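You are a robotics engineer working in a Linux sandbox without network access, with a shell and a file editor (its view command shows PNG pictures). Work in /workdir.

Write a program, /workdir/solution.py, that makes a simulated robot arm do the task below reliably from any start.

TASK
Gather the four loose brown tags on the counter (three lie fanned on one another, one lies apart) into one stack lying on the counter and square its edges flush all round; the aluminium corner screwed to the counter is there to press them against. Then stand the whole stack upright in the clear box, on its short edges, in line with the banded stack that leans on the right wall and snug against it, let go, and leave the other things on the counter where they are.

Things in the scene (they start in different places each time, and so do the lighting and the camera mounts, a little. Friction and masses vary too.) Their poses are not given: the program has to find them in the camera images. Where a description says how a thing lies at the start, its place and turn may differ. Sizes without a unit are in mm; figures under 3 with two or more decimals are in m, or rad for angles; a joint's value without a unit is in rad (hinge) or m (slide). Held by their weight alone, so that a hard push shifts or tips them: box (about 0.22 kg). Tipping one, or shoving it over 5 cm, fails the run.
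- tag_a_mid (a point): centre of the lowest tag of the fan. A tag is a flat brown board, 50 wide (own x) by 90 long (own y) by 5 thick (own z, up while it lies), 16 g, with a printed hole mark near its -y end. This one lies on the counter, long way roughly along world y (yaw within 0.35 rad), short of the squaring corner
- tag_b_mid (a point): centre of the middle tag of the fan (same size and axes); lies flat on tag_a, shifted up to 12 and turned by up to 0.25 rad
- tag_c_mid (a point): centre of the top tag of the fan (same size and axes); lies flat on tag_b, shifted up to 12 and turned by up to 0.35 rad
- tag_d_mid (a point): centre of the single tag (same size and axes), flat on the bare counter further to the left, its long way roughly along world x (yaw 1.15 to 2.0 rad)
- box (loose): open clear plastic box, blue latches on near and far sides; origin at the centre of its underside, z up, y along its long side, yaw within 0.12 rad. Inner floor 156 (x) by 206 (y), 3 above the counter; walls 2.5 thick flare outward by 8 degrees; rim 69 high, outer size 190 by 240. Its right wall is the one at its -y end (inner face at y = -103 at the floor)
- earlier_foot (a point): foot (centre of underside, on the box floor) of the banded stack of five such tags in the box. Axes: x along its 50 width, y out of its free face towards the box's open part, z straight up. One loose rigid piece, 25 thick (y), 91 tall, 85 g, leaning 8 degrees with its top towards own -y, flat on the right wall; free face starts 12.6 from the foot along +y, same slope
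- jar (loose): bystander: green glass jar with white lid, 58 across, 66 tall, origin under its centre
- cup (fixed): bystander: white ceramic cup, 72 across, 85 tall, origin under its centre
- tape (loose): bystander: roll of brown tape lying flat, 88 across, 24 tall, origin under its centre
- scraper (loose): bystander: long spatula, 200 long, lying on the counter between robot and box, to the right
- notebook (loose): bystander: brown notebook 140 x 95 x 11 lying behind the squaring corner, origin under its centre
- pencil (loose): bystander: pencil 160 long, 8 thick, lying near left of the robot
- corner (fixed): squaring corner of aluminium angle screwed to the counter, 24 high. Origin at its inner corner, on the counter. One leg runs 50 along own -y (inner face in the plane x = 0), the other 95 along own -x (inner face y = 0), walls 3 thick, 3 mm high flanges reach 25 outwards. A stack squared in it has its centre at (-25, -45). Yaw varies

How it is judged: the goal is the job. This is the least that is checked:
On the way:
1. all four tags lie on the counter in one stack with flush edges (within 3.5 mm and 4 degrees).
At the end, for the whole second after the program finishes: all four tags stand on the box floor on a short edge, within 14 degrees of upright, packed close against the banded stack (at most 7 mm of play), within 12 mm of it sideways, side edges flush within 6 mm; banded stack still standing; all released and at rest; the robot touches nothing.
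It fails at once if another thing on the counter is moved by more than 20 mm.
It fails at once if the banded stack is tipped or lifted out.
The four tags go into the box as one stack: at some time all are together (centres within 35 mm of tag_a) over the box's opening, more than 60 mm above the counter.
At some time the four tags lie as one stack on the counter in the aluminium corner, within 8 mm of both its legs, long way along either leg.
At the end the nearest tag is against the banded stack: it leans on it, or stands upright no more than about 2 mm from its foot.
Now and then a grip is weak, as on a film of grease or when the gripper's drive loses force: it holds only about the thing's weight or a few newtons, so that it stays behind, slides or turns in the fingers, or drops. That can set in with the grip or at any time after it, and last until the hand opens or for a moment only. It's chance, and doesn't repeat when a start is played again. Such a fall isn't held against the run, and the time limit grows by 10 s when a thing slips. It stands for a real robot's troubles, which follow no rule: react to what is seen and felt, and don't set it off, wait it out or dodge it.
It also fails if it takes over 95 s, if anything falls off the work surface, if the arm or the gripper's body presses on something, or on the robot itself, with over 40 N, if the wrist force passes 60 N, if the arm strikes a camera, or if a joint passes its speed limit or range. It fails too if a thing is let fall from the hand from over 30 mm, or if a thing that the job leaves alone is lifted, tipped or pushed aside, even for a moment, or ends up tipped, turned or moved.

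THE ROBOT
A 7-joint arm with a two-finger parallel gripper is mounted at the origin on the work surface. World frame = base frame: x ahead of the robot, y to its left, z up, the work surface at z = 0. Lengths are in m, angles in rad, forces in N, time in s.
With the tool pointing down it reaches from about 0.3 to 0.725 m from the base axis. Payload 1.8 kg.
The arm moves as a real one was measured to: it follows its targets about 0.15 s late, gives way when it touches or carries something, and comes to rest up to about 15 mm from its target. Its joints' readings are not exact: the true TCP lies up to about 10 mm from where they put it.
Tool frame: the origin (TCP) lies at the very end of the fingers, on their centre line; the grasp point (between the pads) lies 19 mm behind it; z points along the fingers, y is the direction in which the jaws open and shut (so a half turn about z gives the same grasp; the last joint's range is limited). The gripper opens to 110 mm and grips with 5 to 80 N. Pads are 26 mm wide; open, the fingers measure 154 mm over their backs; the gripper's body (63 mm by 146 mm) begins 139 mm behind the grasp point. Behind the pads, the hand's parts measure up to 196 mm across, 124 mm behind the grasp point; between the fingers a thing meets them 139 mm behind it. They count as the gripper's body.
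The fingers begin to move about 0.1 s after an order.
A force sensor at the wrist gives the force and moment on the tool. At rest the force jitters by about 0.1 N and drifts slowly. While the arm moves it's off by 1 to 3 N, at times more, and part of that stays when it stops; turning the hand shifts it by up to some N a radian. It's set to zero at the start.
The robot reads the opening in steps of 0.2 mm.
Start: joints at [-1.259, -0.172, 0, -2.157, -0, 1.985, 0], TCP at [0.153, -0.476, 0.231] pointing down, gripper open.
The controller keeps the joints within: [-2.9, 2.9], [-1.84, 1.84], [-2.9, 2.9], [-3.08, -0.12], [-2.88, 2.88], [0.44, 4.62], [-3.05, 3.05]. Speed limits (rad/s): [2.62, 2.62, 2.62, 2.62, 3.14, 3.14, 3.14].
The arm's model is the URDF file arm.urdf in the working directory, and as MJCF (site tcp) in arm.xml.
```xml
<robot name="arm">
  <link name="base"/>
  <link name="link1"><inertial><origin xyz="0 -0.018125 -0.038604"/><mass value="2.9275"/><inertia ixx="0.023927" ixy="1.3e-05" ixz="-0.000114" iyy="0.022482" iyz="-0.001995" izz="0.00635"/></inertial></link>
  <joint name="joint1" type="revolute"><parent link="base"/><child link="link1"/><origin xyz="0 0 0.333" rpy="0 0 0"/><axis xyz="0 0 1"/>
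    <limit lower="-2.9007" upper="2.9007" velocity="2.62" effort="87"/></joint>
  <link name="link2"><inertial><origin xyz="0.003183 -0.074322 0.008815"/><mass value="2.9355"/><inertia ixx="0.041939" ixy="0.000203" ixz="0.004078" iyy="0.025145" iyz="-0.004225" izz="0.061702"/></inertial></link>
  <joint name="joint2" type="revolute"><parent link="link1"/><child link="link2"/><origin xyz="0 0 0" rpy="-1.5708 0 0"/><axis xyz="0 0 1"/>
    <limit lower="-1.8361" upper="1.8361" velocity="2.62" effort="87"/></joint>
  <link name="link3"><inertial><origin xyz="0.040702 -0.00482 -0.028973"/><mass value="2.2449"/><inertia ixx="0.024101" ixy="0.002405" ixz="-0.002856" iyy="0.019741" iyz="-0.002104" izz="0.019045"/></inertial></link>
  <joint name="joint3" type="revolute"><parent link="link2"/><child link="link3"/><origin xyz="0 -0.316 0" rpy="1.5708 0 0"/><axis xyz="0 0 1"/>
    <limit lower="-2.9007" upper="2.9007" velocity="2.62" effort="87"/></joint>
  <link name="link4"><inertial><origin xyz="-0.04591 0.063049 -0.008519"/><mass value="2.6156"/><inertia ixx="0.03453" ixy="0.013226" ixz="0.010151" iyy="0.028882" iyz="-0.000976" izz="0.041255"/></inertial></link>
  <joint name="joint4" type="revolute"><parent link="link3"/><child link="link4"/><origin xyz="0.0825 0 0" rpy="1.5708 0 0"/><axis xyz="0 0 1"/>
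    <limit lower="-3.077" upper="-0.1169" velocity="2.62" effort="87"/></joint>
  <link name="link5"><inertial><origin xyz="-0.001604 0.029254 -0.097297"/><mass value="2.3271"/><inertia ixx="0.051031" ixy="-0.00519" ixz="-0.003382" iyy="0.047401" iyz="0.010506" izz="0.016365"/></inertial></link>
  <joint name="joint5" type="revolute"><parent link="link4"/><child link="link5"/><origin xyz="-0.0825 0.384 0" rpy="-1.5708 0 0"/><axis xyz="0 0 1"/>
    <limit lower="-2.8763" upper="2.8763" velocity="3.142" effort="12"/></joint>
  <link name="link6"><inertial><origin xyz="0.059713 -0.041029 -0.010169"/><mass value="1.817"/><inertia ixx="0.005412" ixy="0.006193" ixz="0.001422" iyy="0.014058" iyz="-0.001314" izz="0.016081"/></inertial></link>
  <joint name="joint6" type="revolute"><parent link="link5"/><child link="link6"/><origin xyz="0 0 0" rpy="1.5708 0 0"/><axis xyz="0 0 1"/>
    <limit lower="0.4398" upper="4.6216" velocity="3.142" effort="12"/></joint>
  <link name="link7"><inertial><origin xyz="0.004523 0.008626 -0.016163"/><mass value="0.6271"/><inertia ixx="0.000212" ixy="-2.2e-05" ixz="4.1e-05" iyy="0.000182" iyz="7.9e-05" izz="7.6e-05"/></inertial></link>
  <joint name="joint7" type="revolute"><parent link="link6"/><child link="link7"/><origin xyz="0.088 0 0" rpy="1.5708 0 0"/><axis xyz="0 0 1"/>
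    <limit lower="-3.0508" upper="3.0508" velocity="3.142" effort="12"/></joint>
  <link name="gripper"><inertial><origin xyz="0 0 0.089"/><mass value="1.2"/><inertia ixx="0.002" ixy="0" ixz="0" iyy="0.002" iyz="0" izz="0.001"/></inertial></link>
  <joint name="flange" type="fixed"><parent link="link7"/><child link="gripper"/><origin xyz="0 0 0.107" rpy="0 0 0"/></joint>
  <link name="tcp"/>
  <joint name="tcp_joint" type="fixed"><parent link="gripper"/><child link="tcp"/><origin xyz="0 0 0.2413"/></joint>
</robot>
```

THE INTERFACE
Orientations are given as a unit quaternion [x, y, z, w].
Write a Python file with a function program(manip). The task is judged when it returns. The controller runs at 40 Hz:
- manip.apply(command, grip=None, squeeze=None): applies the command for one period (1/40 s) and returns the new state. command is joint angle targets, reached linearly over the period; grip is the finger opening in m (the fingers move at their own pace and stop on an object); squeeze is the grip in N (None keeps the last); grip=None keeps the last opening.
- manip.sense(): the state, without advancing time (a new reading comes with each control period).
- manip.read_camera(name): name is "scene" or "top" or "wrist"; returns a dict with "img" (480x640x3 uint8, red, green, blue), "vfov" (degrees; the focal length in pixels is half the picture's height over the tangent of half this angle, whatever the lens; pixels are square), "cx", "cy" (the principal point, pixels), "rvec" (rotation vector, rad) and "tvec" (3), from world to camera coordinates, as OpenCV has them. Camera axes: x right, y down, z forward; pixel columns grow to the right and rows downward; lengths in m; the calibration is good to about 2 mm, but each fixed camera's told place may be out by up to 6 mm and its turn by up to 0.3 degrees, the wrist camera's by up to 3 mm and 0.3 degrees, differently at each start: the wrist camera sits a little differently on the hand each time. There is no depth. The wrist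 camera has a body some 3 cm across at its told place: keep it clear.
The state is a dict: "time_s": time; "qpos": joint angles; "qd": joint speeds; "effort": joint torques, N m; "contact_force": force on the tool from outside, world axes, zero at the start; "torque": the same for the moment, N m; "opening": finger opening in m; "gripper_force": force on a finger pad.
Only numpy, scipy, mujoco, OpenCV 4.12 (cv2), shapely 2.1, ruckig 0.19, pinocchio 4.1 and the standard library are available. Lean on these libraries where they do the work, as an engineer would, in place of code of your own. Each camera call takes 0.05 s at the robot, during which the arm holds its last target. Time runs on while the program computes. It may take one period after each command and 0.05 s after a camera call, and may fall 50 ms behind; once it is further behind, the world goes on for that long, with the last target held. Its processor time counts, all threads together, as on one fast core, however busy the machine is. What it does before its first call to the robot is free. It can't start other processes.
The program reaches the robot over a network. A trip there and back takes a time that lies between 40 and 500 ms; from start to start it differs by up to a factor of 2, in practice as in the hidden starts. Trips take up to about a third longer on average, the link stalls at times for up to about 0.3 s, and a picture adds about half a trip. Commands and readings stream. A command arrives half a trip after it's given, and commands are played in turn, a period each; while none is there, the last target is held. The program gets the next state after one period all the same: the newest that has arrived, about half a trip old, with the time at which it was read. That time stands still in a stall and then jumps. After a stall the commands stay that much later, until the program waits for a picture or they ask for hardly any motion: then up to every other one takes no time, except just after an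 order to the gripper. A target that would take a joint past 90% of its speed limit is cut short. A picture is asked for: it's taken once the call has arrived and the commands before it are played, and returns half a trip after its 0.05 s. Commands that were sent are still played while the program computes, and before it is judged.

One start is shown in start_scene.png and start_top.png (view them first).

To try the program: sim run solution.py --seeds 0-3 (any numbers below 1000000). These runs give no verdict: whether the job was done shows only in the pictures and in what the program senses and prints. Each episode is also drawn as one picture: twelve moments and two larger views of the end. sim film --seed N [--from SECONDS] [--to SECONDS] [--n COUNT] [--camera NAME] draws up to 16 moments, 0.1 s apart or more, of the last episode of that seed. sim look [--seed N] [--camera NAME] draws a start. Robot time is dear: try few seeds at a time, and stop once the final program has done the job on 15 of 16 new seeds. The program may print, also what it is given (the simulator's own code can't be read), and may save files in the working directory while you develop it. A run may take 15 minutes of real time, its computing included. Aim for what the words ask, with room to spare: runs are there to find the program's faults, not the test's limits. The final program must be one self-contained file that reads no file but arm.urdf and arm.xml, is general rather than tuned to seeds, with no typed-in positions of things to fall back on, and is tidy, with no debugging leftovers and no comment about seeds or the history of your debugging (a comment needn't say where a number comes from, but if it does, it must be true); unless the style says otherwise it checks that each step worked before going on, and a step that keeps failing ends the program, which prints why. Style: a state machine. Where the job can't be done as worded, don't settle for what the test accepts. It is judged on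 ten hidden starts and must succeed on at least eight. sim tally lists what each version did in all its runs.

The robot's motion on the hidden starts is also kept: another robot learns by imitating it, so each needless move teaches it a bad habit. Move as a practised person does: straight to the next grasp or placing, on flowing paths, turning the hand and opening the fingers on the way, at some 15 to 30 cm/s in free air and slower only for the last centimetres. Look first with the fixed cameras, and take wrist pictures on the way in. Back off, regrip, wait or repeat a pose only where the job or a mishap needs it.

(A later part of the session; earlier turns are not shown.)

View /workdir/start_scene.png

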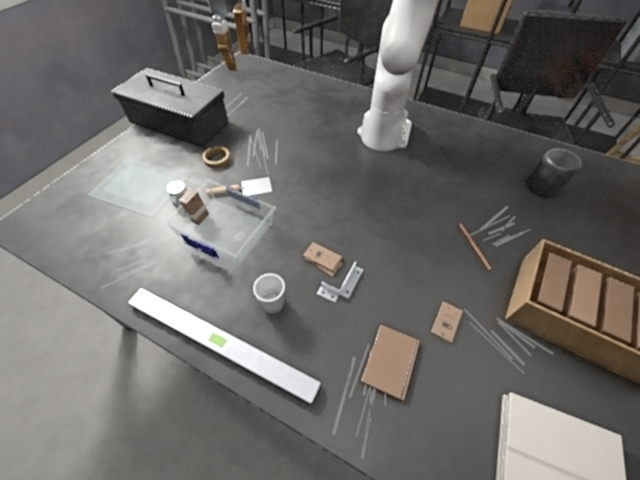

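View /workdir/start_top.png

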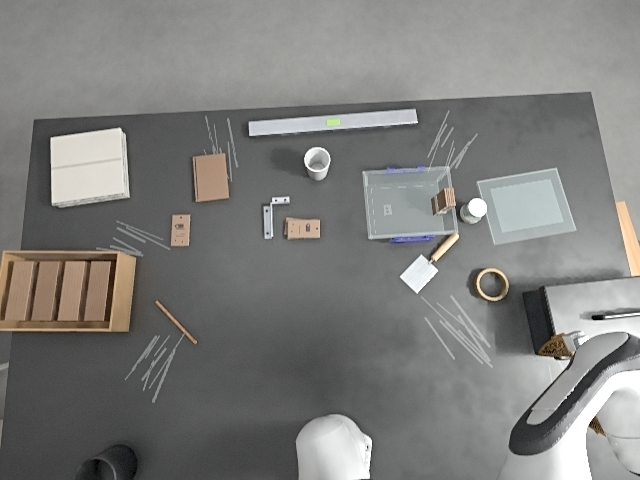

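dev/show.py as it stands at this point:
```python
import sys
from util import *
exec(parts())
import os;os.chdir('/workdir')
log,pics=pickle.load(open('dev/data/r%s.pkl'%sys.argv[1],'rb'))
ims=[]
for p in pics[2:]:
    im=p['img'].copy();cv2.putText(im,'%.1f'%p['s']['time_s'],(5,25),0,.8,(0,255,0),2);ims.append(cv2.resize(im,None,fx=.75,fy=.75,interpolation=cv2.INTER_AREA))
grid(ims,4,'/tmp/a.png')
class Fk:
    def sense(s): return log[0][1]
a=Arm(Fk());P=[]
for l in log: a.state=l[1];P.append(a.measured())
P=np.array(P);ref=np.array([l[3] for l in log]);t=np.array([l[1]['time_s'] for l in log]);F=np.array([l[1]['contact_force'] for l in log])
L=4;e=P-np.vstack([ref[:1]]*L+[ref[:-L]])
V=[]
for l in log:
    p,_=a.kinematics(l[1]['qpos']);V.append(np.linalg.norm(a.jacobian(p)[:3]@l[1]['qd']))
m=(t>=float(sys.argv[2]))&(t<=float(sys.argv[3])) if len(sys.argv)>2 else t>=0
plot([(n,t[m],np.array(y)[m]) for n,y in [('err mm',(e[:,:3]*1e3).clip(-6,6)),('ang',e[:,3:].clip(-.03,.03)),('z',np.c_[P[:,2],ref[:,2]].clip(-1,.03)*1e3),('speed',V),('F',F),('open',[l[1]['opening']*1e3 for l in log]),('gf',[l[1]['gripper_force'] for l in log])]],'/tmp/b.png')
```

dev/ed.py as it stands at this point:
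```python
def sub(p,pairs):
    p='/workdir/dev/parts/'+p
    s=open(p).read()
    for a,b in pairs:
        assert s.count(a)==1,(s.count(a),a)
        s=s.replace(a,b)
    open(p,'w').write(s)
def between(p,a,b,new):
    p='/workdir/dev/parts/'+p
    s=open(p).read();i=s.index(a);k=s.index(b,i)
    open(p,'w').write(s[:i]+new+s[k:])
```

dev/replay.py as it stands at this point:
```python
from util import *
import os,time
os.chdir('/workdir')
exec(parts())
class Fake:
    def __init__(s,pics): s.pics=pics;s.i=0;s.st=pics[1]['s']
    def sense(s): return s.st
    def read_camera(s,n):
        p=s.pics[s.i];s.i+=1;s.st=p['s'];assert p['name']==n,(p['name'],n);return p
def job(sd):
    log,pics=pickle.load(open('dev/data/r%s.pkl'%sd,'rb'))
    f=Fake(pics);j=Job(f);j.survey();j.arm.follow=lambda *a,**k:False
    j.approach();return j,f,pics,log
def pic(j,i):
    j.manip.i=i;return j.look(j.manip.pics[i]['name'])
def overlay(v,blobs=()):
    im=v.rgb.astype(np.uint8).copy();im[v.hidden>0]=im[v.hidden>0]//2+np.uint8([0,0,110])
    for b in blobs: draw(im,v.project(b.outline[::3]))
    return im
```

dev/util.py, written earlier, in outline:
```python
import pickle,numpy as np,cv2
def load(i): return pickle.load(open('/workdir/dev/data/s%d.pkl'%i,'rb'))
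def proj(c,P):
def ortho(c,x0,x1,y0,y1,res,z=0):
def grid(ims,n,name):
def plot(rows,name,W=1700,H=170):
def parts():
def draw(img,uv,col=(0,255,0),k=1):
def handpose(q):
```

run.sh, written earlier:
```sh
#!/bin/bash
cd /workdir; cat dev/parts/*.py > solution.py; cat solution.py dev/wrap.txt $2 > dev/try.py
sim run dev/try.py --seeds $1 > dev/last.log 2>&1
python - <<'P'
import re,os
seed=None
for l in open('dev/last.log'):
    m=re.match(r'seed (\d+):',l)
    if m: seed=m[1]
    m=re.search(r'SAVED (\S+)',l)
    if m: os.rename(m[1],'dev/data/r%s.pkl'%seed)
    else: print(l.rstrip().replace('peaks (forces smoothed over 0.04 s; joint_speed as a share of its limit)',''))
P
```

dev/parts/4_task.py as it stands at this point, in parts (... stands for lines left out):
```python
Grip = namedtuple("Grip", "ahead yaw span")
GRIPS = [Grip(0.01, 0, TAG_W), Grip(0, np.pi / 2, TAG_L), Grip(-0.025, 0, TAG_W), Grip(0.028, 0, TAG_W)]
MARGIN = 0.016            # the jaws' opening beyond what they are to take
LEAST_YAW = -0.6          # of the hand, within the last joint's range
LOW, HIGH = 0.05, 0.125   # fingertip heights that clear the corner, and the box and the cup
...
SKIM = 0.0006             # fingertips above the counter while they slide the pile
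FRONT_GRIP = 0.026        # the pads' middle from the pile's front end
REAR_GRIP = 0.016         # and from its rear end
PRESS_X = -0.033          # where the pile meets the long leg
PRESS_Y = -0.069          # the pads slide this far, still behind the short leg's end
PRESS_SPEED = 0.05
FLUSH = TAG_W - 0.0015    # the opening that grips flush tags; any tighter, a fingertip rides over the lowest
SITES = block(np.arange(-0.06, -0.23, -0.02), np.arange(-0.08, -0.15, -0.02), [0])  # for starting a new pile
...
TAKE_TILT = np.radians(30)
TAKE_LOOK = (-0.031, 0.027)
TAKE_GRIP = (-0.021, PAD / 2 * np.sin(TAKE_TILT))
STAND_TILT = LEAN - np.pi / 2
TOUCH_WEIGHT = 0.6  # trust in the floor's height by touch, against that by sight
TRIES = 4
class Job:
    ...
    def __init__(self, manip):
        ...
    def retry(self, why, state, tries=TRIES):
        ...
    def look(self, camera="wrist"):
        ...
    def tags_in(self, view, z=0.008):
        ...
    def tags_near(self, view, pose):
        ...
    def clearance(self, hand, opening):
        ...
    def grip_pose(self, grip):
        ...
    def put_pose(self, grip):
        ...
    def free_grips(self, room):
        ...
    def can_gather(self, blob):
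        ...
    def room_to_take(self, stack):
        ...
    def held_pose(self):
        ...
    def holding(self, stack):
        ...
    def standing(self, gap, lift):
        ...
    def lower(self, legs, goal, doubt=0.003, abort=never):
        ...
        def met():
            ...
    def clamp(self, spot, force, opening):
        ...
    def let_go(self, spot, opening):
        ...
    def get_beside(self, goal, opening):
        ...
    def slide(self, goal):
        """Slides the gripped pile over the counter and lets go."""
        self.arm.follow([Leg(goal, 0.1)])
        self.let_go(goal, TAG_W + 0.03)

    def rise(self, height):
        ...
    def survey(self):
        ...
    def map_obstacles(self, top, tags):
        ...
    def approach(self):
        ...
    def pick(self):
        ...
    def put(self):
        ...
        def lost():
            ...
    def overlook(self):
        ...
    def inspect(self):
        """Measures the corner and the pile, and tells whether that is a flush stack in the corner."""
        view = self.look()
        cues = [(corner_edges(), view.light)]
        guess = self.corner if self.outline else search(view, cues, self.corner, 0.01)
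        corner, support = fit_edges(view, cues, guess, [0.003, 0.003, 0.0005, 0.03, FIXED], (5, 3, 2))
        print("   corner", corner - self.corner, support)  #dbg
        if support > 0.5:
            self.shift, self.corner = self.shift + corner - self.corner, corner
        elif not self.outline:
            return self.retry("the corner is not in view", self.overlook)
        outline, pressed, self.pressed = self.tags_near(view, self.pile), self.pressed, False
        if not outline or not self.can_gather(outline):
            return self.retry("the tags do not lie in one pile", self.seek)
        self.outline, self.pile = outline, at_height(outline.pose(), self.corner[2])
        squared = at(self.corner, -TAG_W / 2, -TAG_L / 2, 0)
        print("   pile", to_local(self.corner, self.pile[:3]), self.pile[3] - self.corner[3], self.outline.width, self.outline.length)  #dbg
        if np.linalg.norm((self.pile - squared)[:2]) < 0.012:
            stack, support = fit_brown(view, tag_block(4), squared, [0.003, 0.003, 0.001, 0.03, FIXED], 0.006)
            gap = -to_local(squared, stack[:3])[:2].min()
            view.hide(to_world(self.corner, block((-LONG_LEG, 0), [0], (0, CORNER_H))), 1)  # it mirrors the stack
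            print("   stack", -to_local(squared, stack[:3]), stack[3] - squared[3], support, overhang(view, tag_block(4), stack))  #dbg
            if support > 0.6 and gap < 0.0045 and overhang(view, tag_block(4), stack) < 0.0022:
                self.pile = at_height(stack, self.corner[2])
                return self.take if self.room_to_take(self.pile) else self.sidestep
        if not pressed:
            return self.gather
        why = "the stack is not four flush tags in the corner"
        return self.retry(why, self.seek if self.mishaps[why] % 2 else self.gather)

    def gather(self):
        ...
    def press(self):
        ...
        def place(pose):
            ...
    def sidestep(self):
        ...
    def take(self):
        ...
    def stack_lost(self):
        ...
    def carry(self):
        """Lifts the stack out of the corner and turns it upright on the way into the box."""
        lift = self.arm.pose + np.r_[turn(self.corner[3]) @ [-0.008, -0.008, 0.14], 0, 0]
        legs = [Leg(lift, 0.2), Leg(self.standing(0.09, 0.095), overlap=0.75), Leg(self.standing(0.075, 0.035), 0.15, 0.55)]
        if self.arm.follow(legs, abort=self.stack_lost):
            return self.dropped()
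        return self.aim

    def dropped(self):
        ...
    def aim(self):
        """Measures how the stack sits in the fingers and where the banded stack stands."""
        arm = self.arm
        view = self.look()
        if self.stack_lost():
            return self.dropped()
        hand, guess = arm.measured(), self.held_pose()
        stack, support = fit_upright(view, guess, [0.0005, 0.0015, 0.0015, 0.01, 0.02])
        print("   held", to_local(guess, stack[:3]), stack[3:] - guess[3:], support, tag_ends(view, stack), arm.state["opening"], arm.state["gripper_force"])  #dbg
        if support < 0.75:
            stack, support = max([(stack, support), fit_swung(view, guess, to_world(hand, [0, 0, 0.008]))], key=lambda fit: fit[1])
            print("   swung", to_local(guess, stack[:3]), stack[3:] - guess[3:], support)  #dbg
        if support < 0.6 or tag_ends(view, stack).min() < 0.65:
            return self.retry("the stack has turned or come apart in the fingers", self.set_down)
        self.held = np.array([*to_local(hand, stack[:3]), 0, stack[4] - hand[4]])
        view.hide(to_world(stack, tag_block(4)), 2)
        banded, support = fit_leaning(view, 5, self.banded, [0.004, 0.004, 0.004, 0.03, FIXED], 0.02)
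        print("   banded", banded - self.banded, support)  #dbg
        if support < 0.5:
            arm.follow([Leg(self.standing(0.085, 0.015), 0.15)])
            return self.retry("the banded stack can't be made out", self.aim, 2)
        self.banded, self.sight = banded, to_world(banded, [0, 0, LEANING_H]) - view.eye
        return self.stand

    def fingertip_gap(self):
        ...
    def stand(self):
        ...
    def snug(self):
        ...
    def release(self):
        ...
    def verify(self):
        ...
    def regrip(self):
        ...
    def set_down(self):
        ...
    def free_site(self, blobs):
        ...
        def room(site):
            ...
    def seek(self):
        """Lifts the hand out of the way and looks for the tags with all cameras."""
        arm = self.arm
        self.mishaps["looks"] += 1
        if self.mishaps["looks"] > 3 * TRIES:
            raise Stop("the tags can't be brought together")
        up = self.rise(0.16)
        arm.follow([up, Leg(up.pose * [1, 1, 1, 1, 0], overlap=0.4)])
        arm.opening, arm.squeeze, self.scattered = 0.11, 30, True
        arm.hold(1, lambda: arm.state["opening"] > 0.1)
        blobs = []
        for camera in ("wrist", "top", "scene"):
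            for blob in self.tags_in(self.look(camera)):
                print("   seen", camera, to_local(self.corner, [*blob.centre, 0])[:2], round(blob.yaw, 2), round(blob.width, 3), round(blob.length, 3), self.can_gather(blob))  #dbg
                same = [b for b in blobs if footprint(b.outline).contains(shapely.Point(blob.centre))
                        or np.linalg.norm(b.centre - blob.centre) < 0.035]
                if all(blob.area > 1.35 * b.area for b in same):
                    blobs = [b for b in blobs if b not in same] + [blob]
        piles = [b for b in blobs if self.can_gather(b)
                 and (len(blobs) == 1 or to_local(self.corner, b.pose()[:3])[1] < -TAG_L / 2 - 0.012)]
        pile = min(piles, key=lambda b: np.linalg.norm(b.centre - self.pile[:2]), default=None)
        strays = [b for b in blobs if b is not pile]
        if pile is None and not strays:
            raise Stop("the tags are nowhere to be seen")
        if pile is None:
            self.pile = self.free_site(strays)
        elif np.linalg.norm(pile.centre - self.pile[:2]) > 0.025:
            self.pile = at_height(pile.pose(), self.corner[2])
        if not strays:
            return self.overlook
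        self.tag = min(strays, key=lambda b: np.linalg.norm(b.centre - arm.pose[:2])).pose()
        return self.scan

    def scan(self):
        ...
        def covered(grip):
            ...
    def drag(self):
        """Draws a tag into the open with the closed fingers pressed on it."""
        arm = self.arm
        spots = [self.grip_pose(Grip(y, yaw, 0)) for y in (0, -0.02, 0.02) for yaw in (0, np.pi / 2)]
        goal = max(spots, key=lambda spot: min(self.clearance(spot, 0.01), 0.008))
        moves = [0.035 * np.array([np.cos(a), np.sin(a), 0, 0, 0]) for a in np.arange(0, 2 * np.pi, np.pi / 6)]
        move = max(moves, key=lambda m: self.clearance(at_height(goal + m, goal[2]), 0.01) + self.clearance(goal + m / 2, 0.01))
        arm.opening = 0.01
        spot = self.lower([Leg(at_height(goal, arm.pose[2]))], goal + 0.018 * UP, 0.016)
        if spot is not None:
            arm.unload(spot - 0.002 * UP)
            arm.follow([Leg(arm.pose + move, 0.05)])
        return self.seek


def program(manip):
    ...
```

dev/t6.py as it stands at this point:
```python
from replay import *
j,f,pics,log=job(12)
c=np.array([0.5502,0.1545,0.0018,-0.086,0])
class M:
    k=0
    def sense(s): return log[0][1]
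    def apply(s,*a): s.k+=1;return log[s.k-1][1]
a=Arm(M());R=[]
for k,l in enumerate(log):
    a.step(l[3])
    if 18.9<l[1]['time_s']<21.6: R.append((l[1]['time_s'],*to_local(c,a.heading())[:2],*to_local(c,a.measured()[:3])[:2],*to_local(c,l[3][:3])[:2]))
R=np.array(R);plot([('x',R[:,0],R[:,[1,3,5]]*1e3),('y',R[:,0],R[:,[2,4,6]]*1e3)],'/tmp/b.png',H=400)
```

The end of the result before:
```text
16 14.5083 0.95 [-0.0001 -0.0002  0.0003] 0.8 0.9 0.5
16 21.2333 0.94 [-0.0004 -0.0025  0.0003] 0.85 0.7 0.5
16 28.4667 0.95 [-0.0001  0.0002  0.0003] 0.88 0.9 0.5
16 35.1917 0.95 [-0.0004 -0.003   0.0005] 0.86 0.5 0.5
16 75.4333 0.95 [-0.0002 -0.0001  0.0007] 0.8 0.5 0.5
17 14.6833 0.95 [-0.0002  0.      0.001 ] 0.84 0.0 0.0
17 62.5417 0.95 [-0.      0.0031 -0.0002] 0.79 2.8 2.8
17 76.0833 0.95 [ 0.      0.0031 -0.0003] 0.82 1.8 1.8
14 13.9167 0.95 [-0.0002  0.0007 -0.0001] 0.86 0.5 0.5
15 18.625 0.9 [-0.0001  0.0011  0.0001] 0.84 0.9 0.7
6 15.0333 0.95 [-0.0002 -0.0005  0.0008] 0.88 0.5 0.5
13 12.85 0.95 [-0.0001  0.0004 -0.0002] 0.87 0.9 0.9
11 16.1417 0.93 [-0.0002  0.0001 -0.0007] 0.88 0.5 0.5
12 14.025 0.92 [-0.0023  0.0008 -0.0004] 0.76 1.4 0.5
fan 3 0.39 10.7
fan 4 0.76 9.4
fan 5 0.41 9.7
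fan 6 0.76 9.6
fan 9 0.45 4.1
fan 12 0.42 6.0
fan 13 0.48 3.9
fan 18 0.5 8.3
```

```bash
cd /workdir; sed -i 's/overhang(view, tag_block(4), stack) < 0.0022/overhang(view, tag_block(4), stack) < 0.002/' dev/parts/4_task.py; (cat dev/p_drop.txt; echo "_AT,_DUR,_OPEN=26,20,0.0499") > /tmp/p.txt; dev/run.sh 17 /tmp/p.txt | cut -c1-230 | tail -n +20; (sed -e 's/Job.carry/Job.put/g' -e "s/'carry'/'put'/" -e 's/TAG_W-0.012/TAG_W-0.02/' dev/p_drop.txt; echo "_AT,_DUR,_OPEN=34,12,0.052") > /tmp/p.txt; dev/run.sh 19 /tmp/p.txt | cut -c1-230; cd dev; python show.py 19; cp /tmp/a.png /tmp/c.png; python show.py 17
```

```text
     14.2    slid [-0.0258 -0.0701  0.0013] 0.048737 [-0.3074 -0.3265 -0.4722]
     14.5 inspect
     14.5    corner [ 0.0001 -0.0013 -0.0002  0.0013  0.    ] 0.9534883720930233
     14.5    pile [-0.0265 -0.0408  0.    ] 0.0015535477895967653 0.05419222801611567 0.10077509066600798
     14.5    stack [ 0.0001 -0.0003 -0.0011] -0.010910810617904748 0.8461538461538461 0.0
     14.5 take
     15.8    take [-0.0031 -0.004  -0.0019] -0.0086436587981562 0.7884615384615384
     17.2    hit -0.002518346841856452
     17.5 carry
     18.1 INDUCED: loose
     20.5 aim
     20.5    held [ 0.0001 -0.0004 -0.0015] [-0.0035 -0.0017] 0.2636363636363636 [1.0003 0.9982 1.0009 0.9997] 0.045966 29.9999721907443
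     20.5    swung [-0.0069  0.0023 -0.0053] [-0.002  -0.1334] 0.5619834710743802
     20.5 the stack has turned or come apart in the fingers; going on with 'set_down'
     20.5 set_down
     28.1    hit -0.01673902322981501
     28.3 seek
     31.0    seen wrist [-0.1309 -0.0787] -0.04 0.051 0.097 True
     31.0    seen wrist [-0.0525 -0.1552] -0.0 0.087 0.175 False
     31.0    seen top [-0.0452 -0.1836] 0.1 0.063 0.114 False
     31.0    seen scene [-0.0429 -0.1583] 0.02 0.085 0.18 False
     31.0    seen scene [-0.1231 -0.0816] -0.0 0.063 0.099 True
     31.0 scan
     32.9    top tag [ 0.5613  0.0317  0.0014 -0.0916  0.    ] [(Grip(ahead=0.01, yaw=0, span=0.05), 0), (Grip(ahead=-0.025, yaw=0, span=0.05), 0), (Grip(ahead=0, yaw=1.5707963267948966, span=0.09), 1), (Grip(ahead=0.028, yaw=0, s
     32.9 pick
     35.8    hit -0.007324978346575823
     36.1 put
     40.1    hit -0.004772452854963086
     40.3 seek
     42.2    seen wrist [-0.1233 -0.0813] -0.06 0.064 0.103 True
     42.2    seen wrist [-0.054 -0.115] -0.5 0.051 0.09 True
     42.2    seen top [-0.0587 -0.1177] -0.82 0.064 0.088 False
     42.2    seen scene [-0.0909 -0.0999] 1.01 0.11 0.156 False
     42.2 scan
     43.8    top tag [0.4805 0.1437 0.0014 0.1    0.    ] [(Grip(ahead=0, yaw=1.5707963267948966, span=0.09), 1), (Grip(ahead=-0.025, yaw=0, span=0.05), 1), (Grip(ahead=0.028, yaw=0, span=0.05), 1), (Grip(ahead=0.01, yaw=0, span=0
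     43.8 pick
     47.8    hit 0.0012198212662594236
     48.1 put
     51.7    hit -0.006899539227695494
     52.0 seek
     53.5    seen wrist [-0.1292 -0.0826] -0.06 0.076 0.093 True
     53.5    seen wrist [-0.0538 -0.116 ] -0.5 0.051 0.09 True
     53.5    seen scene [-0.0942 -0.0972] 1.15 0.107 0.166 False
     53.5 scan
     55.1    top tag [ 0.4633  0.1488  0.0014 -0.0416  0.    ] [(Grip(ahead=0, yaw=1.5707963267948966, span=0.09), 0), (Grip(ahead=0.01, yaw=0, span=0.05), 1), (Grip(ahead=-0.025, yaw=0, span=0.05), 1), (Grip(ahead=0.028, yaw=0, s
     55.1 pick
     58.4    hit -0.007821945502417927
     58.8 put
     63.0    hit -0.01097751198423742
     63.3 seek
     64.8    seen wrist [-0.0448 -0.1234] -0.5 0.076 0.094 True
     64.8    seen scene [-0.0407 -0.1262] -0.63 0.089 0.105 True
     64.8 overlook
     67.9 inspect
     67.9    corner [-0.0003 -0.0005 -0.0001  0.0003  0.    ] 0.8072289156626506
     67.9    pile [-0.0451 -0.1158  0.    ] -0.3926835792795551 0.08236003061204383 0.09997948462343326
     67.9 gather
     67.9    room 0.05342686284953107
     69.5    hit 0.00022852801965310898
     71.1 press
     72.2    carried 0.048737 13.385978305200155 [ 0.0114 -0.5508  0.1933] -0.033 [-0.033  -0.0811  0.0006]
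     72.6    pressed [-0.0338 -0.0737  0.0006] 0.049552 [ 0.3341 -1.341   0.3774]
     73.3    slid [-0.0279 -0.0733  0.0012] 0.048737 [-1.3076 -2.2111  0.0896]
     73.5 inspect
     73.5    corner [ 0.      0.0005 -0.0001  0.0006  0.    ] 0.9534883720930233
     73.5    pile [-0.0262 -0.041   0.    ] 0.006274904781274883 0.05360574208004776 0.1007914403206144
     73.5    stack [ 0.0002 -0.0003 -0.0013] -0.013212552097190931 0.84 0.0
     73.5 take
     74.8    take [-0.003  -0.0043 -0.0015] -0.008876628974978568 0.8076923076923077
     76.2    hit -0.004650307656743697
     76.5 carry
     79.6 aim
     79.6    held [-0.0008  0.0013 -0.0007] [ 0.0179 -0.0231] 0.9380530973451328 [0.9169 1.0188 0.9889 1.0111] 0.047596 29.994586167282833
     79.6    banded [-0.0008 -0.0034 -0.0017  0.0036  0.    ] 0.9052631578947369
     79.6 stand
     81.1    hit 0.0004168484775683712
     81.2 snug
     81.5 release
     82.7 verify
     82.7    end [ 0.0025  0.0033 -0.0002] [ 0.0026  0.0014 -0.0005] 0.9689922480620154 [-0.0011 -0.0011 -0.0006  0.0051  0.    ]
seed 17 drawn, picture: /workdir/pics/film_56_17.png
1 run
seed 19: ran (38.93 s, 0.23 s of it while the program computed)
  : {'wrist_N': 11.73, 'joint_speed': 0.53}
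  printed:
      0.0 survey
      0.0 approach
      4.6    tag [ 0.0063 -0.0069  0.0001  0.0037 -0.    ] 0.9895833333333334 Grip(ahead=0.01, yaw=0, span=0.05)
      4.6 pick
      5.9    hit 0.0013165282412738964
      6.2 put
      7.0 INDUCED: loose
      7.9    hit 0.03775140563155789
      7.9 the tag slipped out of the fingers; going on with 'seek'
      7.9 seek
      9.5    seen wrist [-0.0341  0.0266] 1.24 0.048 0.09 False
      9.5    seen wrist [-0.0692 -0.0949] 0.31 0.064 0.102 True
      9.5    seen scene [-0.0456  0.0211] 1.26 0.062 0.092 False
      9.5    seen scene [-0.0764 -0.0948] 0.3 0.062 0.102 True
      9.5 scan
     11.2    top tag [0.4892 0.3115 0.0014 1.2    0.    ] [(Grip(ahead=-0.025, yaw=0, span=0.05), 0)]
     11.2 pick
     14.9    hit -0.007139795355050237
     15.2 put
     18.9    hit -0.000436056293366488
     19.2 seek
     21.0    seen wrist [-0.0697 -0.096 ] 0.33 0.065 0.1 True
     21.0    seen scene [-0.0765 -0.0937] 0.34 0.063 0.101 True
     21.0 overlook
     23.2 inspect
     23.2    corner [-0.0047 -0.0009 -0.0002  0.0175  0.    ] 0.8602150537634409
     23.2    pile [-0.0677 -0.0898  0.    ] 0.1913721488454292 0.06700411630994335 0.10137084803000243
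     23.2 gather
     23.2    room 0.021352522438957612
     24.4    hit 7.968186201884461e-05
     26.0 press
     26.8    carried 0.048737 11.087743110983865 [ 0.7334  1.0371 -0.5451] -0.033 [-0.033  -0.083   0.0006]
     27.6    pressed [-0.0324 -0.0739  0.0008] 0.049552 [ 2.9517 -6.5083 -0.5244]
     28.3    slid [-0.0276 -0.0735  0.0011] 0.048737 [-0.9101 -2.4172 -0.663 ]
     28.6 inspect
     28.6    corner [-0.0001 -0.0002 -0.0002  0.0019  0.    ] 0.9411764705882353
     28.6    pile [-0.0259 -0.041   0.    ] -0.006275663515528329 0.05338012950147675 0.10078196811942206
     28.6    stack [ 0.0002 -0.0007  0.0001] -0.013301797071732888 0.9038461538461539 0.0
     28.6 take
     29.9    take [-0.0027 -0.0043 -0.0024] -0.006606416023588191 0.8461538461538461
     31.0    hit -0.0018120283335104938
     31.3 carry
     34.4 aim
     34.4    held [-0.0005  0.0019 -0.0011] [ 0.0129 -0.0215] 0.9203539823008849 [1.0467 1.0963 0.9533 0.9332] 0.047922 29.981100783944612
     34.4    banded [-0.0027 -0.0062 -0.0003 -0.0003  0.    ] 0.7551020408163265
     34.4 stand
     35.8    hit -0.000124410362060276
     36.0 snug
     36.3 release
     37.4 verify
     37.4    end [0.0023 0.0001 0.    ] [0.0023 0.0003 0.    ] 0.937984496124031 [-0.0015  0.0005 -0.0007  0.002  -0.    ]
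seed 19 drawn, picture: /workdir/pics/film_57_19.png
1 run
```

```bash
cd /workdir/dev; python - <<'P'
from ed import *
T='4_task.py'
sub(T,[('if all(blob.area > 1.35 * b.area for b in same):','if all(b.area < min(blob.area, 0.9 * TAG_W * TAG_L) for b in same):'),
('if support < 0.6 or tag_ends','if support < 0.68 or tag_ends'),
('Leg(self.standing(0.09, 0.095), overlap=0.75), Leg(self.standing(0.075, 0.035), 0.15, 0.55)','Leg(self.standing(0.095, 0.095), overlap=0.75), Leg(self.standing(0.082, 0.035), 0.15, 0.55)'),
('arm.unload(spot - 0.002 * UP)','arm.unload(spot - 0.001 * UP)'),
])
P
cat > t11.py <<'P'
from replay import *
j,f,pics,log=job(16)
k0=[k for k,l in enumerate(log) if l[1]['time_s']>78.2][0]
for n in range(40,125,6): print(n,to_local(j.box,log[k0+n][3][:3]),log[k0+n][3][4].round(2))
j,f,pics,log=job(6);a=j.arm;R=[]
for l in log:
    p,_=a.kinematics(l[1]['qpos']);v=a.jacobian(p)@l[1]['qd'];R.append((l[1]['time_s'],np.linalg.norm(v[:3]),np.linalg.norm(v[3:]),*p,l[1]['opening']))
R=np.array(R);plot([('speed',R[:,0],R[:,1]),('w',R[:,0],R[:,2]),('xy',R[:,0],R[:,3:5]),('z',R[:,0],R[:,5]),('open',R[:,0],R[:,6])],'/tmp/b.png',H=200)
P
python t11.py
```

View /tmp/b.png

```text
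   tag [ 0.0105  0.003   0.0014  0.0148 -0.    ] 1.0 Grip(ahead=0.01, yaw=0, span=0.05)
40 [-0.0095  0.2675  0.1353] 0.36
46 [-0.0091  0.2387  0.1451] 0.23
52 [-0.0082  0.2094  0.1481] 0.1
58 [-0.0073  0.1801  0.1502] -0.04
64 [-0.0064  0.1508  0.1523] -0.17
70 [-0.0054  0.1216  0.1544] -0.31
76 [-0.0045  0.0923  0.1564] -0.44
82 [-0.0036  0.063   0.1585] -0.58
88 [-0.0027  0.034   0.1606] -0.71
94 [-0.0019  0.0093  0.1588] -0.82
100 [-0.0015 -0.0063  0.146 ] -0.89
106 [-0.0014 -0.0128  0.1257] -0.91
112 [-0.0014 -0.0147  0.1095] -0.91
118 [-0.0014 -0.0153  0.1038] -0.91
124 [-0.0013 -0.0156  0.1036] -0.91
   tag [ 0.012  -0.0005  0.0025  0.0128 -0.    ] 1.0 Grip(ahead=0.01, yaw=0, span=0.05)
```

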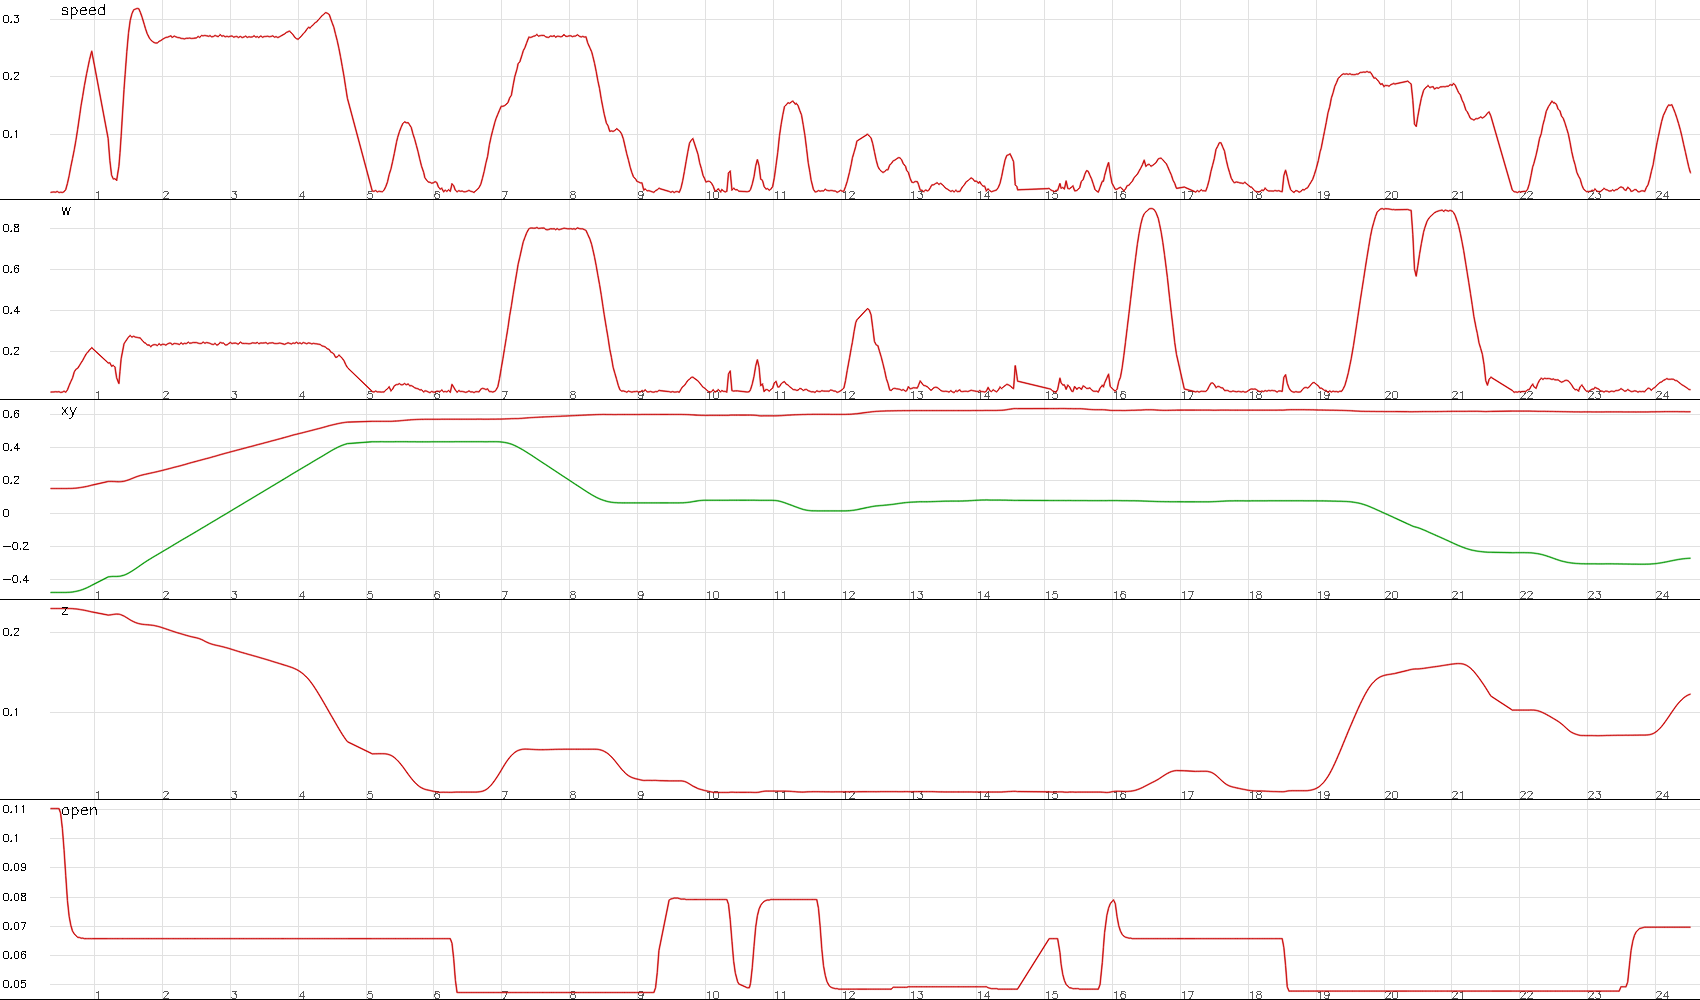

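```bash
cd /workdir; sed -i 's/self.let_go(goal, TAG_W + 0.03)/self.let_go(goal, TAG_W + MARGIN)/' dev/parts/4_task.py; (cat dev/p_drop.txt; echo "_AT,_DUR,_OPEN=70,12,0.051") > /tmp/p.txt; dev/run.sh 7 /tmp/p.txt | cut -c1-200; cd dev; python - <<'P'
from util import *
log,pics=pickle.load(open('data/r7.pkl','rb'));ims=[]
for p in pics[2:]:
    if p['name']=='wrist':
        im=p['img'].copy();cv2.putText(im,'%.1f'%p['s']['time_s'],(5,25),0,.8,(0,255,0),2);ims.append(cv2.resize(im,None,fx=.6,fy=.6,interpolation=cv2.INTER_AREA))
grid(ims,5,'/tmp/a.png')
P
```

View /tmp/a.png

```text
seed 7: ran (78.27 s, 0.47 s of it while the program computed)
  : {'wrist_N': 11.91, 'joint_speed': 0.55}
  printed:
      0.0 survey
      0.0 approach
      4.6    tag [ 0.0119  0.002   0.002   0.0232 -0.    ] 1.0 Grip(ahead=0, yaw=1.5707963267948966, span=0.09)
      4.6 pick
      5.8    hit 0.0007817503400104004
      6.2 put
      8.5    hit 0.0006735646811201895
      8.8 overlook
     10.8 inspect
     10.8    corner [-0.0042 -0.0025  0.     -0.0033  0.    ] 0.8072289156626506
     10.8    pile [-0.073  -0.0831  0.    ] 0.019898105027638297 0.06518709320997385 0.105158446351721
     10.8 gather
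     10.8    room 0.020698407803903043
     12.2    hit -0.0015087539906677512
     13.8 press
     14.6    carried 0.048737 12.03548229189353 [-0.2128  0.2078 -1.0308] -0.033 [-0.033  -0.087   0.0006]
     16.2    pressed [-0.0329 -0.0735  0.0011] 0.049552 [ 0.6287 -8.924   1.3688]
     17.0    slid [-0.0273 -0.0704  0.0018] 0.048737 [-1.2831 -0.9715 -0.6023]
     17.3 inspect
     17.3    corner [-0.0004 -0.0004  0.0001  0.0061  0.    ] 0.8823529411764706
     17.3    pile [-0.026  -0.0412  0.    ] -0.0005648297267004145 0.053466777908229624 0.10163448670869452
     17.3    stack [ 0.0003 -0.0001 -0.    ] -0.0018745236610584887 0.8461538461538461 0.0
     17.3 take
     18.8    take [-0.0027 -0.0028 -0.0032] -0.006753437028767878 0.8365384615384616
     19.8    hit -0.0008099837018774574
     20.1 carry
     21.9 INDUCED: loose
     22.7 the stack slipped out of the fingers; going on with 'seek'
     22.7 seek
     24.3    seen wrist [-0.008  -0.3543] -0.23 0.1 0.17 False
     24.3    seen top [-0.0034 -0.3131] -1.07 0.089 0.107 False
     24.3    seen scene [-0.0131 -0.3473] -0.31 0.102 0.152 False
     24.3 scan
     25.9    top tag [0.6174 0.0058 0.0015 1.1    0.    ] [(Grip(ahead=0, yaw=1.5707963267948966, span=0.09), 0), (Grip(ahead=0.01, yaw=0, span=0.05), 1), (Grip(ahead=-0.025, yaw=0, span=0.05), 1), (G
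     25.9 pick
     28.9    hit -0.005983382529302802
     29.3 put
     34.5    hit -0.015030258937634905
     34.7 seek
     36.3    seen wrist [-0.0547 -0.0833] 0.03 0.05 0.09 True
     36.3    seen top [-0.0638 -0.0813] -0.13 0.049 0.086 True
     36.3    seen top [-0.0127 -0.3626] -0.14 0.074 0.122 False
     36.3    seen scene [-0.0584 -0.0766] 0.0 0.054 0.092 True
     36.3    seen scene [-0.0192 -0.3602] -0.03 0.073 0.122 False
     36.3 scan
     38.4    top tag [ 0.5959 -0.0412  0.0015  0.25    0.    ] [(Grip(ahead=0.028, yaw=0, span=0.05), 0), (Grip(ahead=0.01, yaw=0, span=0.05), 1), (Grip(ahead=0, yaw=1.5707963267948966, span=0.09), 1)
     38.4 pick
     42.1    hit -0.006932811059920826
     42.4 put
     47.0    hit -0.009703863287211043
     47.3 seek
     49.2    seen wrist [-0.059 -0.082] -0.09 0.069 0.103 True
     49.2    seen top [-0.0599 -0.0793] -0.28 0.063 0.101 True
     49.2    seen top [-0.0221 -0.378 ] -0.23 0.053 0.09 False
     49.2    seen scene [-0.0611 -0.0779] -0.28 0.07 0.102 True
     49.2    seen scene [-0.0235 -0.3738] -0.23 0.056 0.095 False
     49.2 scan
     51.7    top tag [ 0.5872 -0.0705  0.0015 -0.1916  0.    ] [(Grip(ahead=0.01, yaw=0, span=0.05), 0), (Grip(ahead=-0.025, yaw=0, span=0.05), 0), (Grip(ahead=0.028, yaw=0, span=0.05), 0)]
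     51.7 pick
     54.4    hit -0.006708908740294891
     54.7 put
     58.7    hit 0.0006532766380679435
     59.0 seek
     60.8    seen wrist [-0.0597 -0.0808] -0.09 0.07 0.105 True
     60.8    seen top [-0.0591 -0.0879] -0.51 0.065 0.091 True
     60.8    seen scene [-0.0633 -0.0764] 0.03 0.059 0.102 True
     60.8 overlook
     62.6 inspect
     62.6    corner [ 0.0005  0.0009  0.0001 -0.0019  0.    ] 0.7802197802197802
     62.6    pile [-0.0634 -0.0792  0.    ] -0.0529157502935749 0.07037992318948366 0.10777764273605261
     62.6 gather
     62.6    room 0.005433643625411454
     63.8    hit 0.0005619903343989255
     65.4 press
     66.1    carried 0.048737 9.934516058116198 [ 0.4629 -0.7907 -1.2266] -0.033 [-0.033  -0.0897  0.0006]
     67.0    pressed [-0.0355 -0.0729  0.0003] 0.049552 [ -1.2165 -10.5877   2.3472]
     67.5    slid [-0.0252 -0.0685  0.0006] 0.048737 [-2.7409  0.1613  1.5156]
     67.8 inspect
     67.8    corner [-0.0005 -0.0013  0.      0.0038  0.    ] 0.9047619047619048
     67.8    pile [-0.026  -0.0421  0.    ] -0.0067431953678127425 0.05382754681157376 0.10132571513971195
     67.8    stack [ 0.0001  0.001  -0.0007] -0.006948463753962648 0.9693877551020408 0.000456565331262903
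     67.8 take
     69.0    take [-0.0025 -0.004  -0.0023] -0.004890320262207034 0.7692307692307693
     70.2    hit -0.002418746449524404
     70.5 carry
     73.8 aim
     73.8    held [-0.0002  0.0011  0.0009] [ 0.0194 -0.0191] 0.9017857142857143 [1.0649 0.9351 0.8689 1.1755] 0.047922 30.007180819509145
     73.8    banded [-0.0045 -0.0062 -0.0027  0.0013  0.    ] 0.8543689320388349
     73.8 stand
     75.2    hit 0.0029338335128069604
     75.3 snug
     75.6 release
     76.7 verify
     76.7    end [ 0.0025  0.0026 -0.0001] [ 0.0027  0.0013 -0.0003] 0.9689922480620154 [-0.0012 -0.0009 -0.0004  0.0048  0.    ]
seed 7 drawn, picture: /workdir/pics/film_58_7.png
1 run
```

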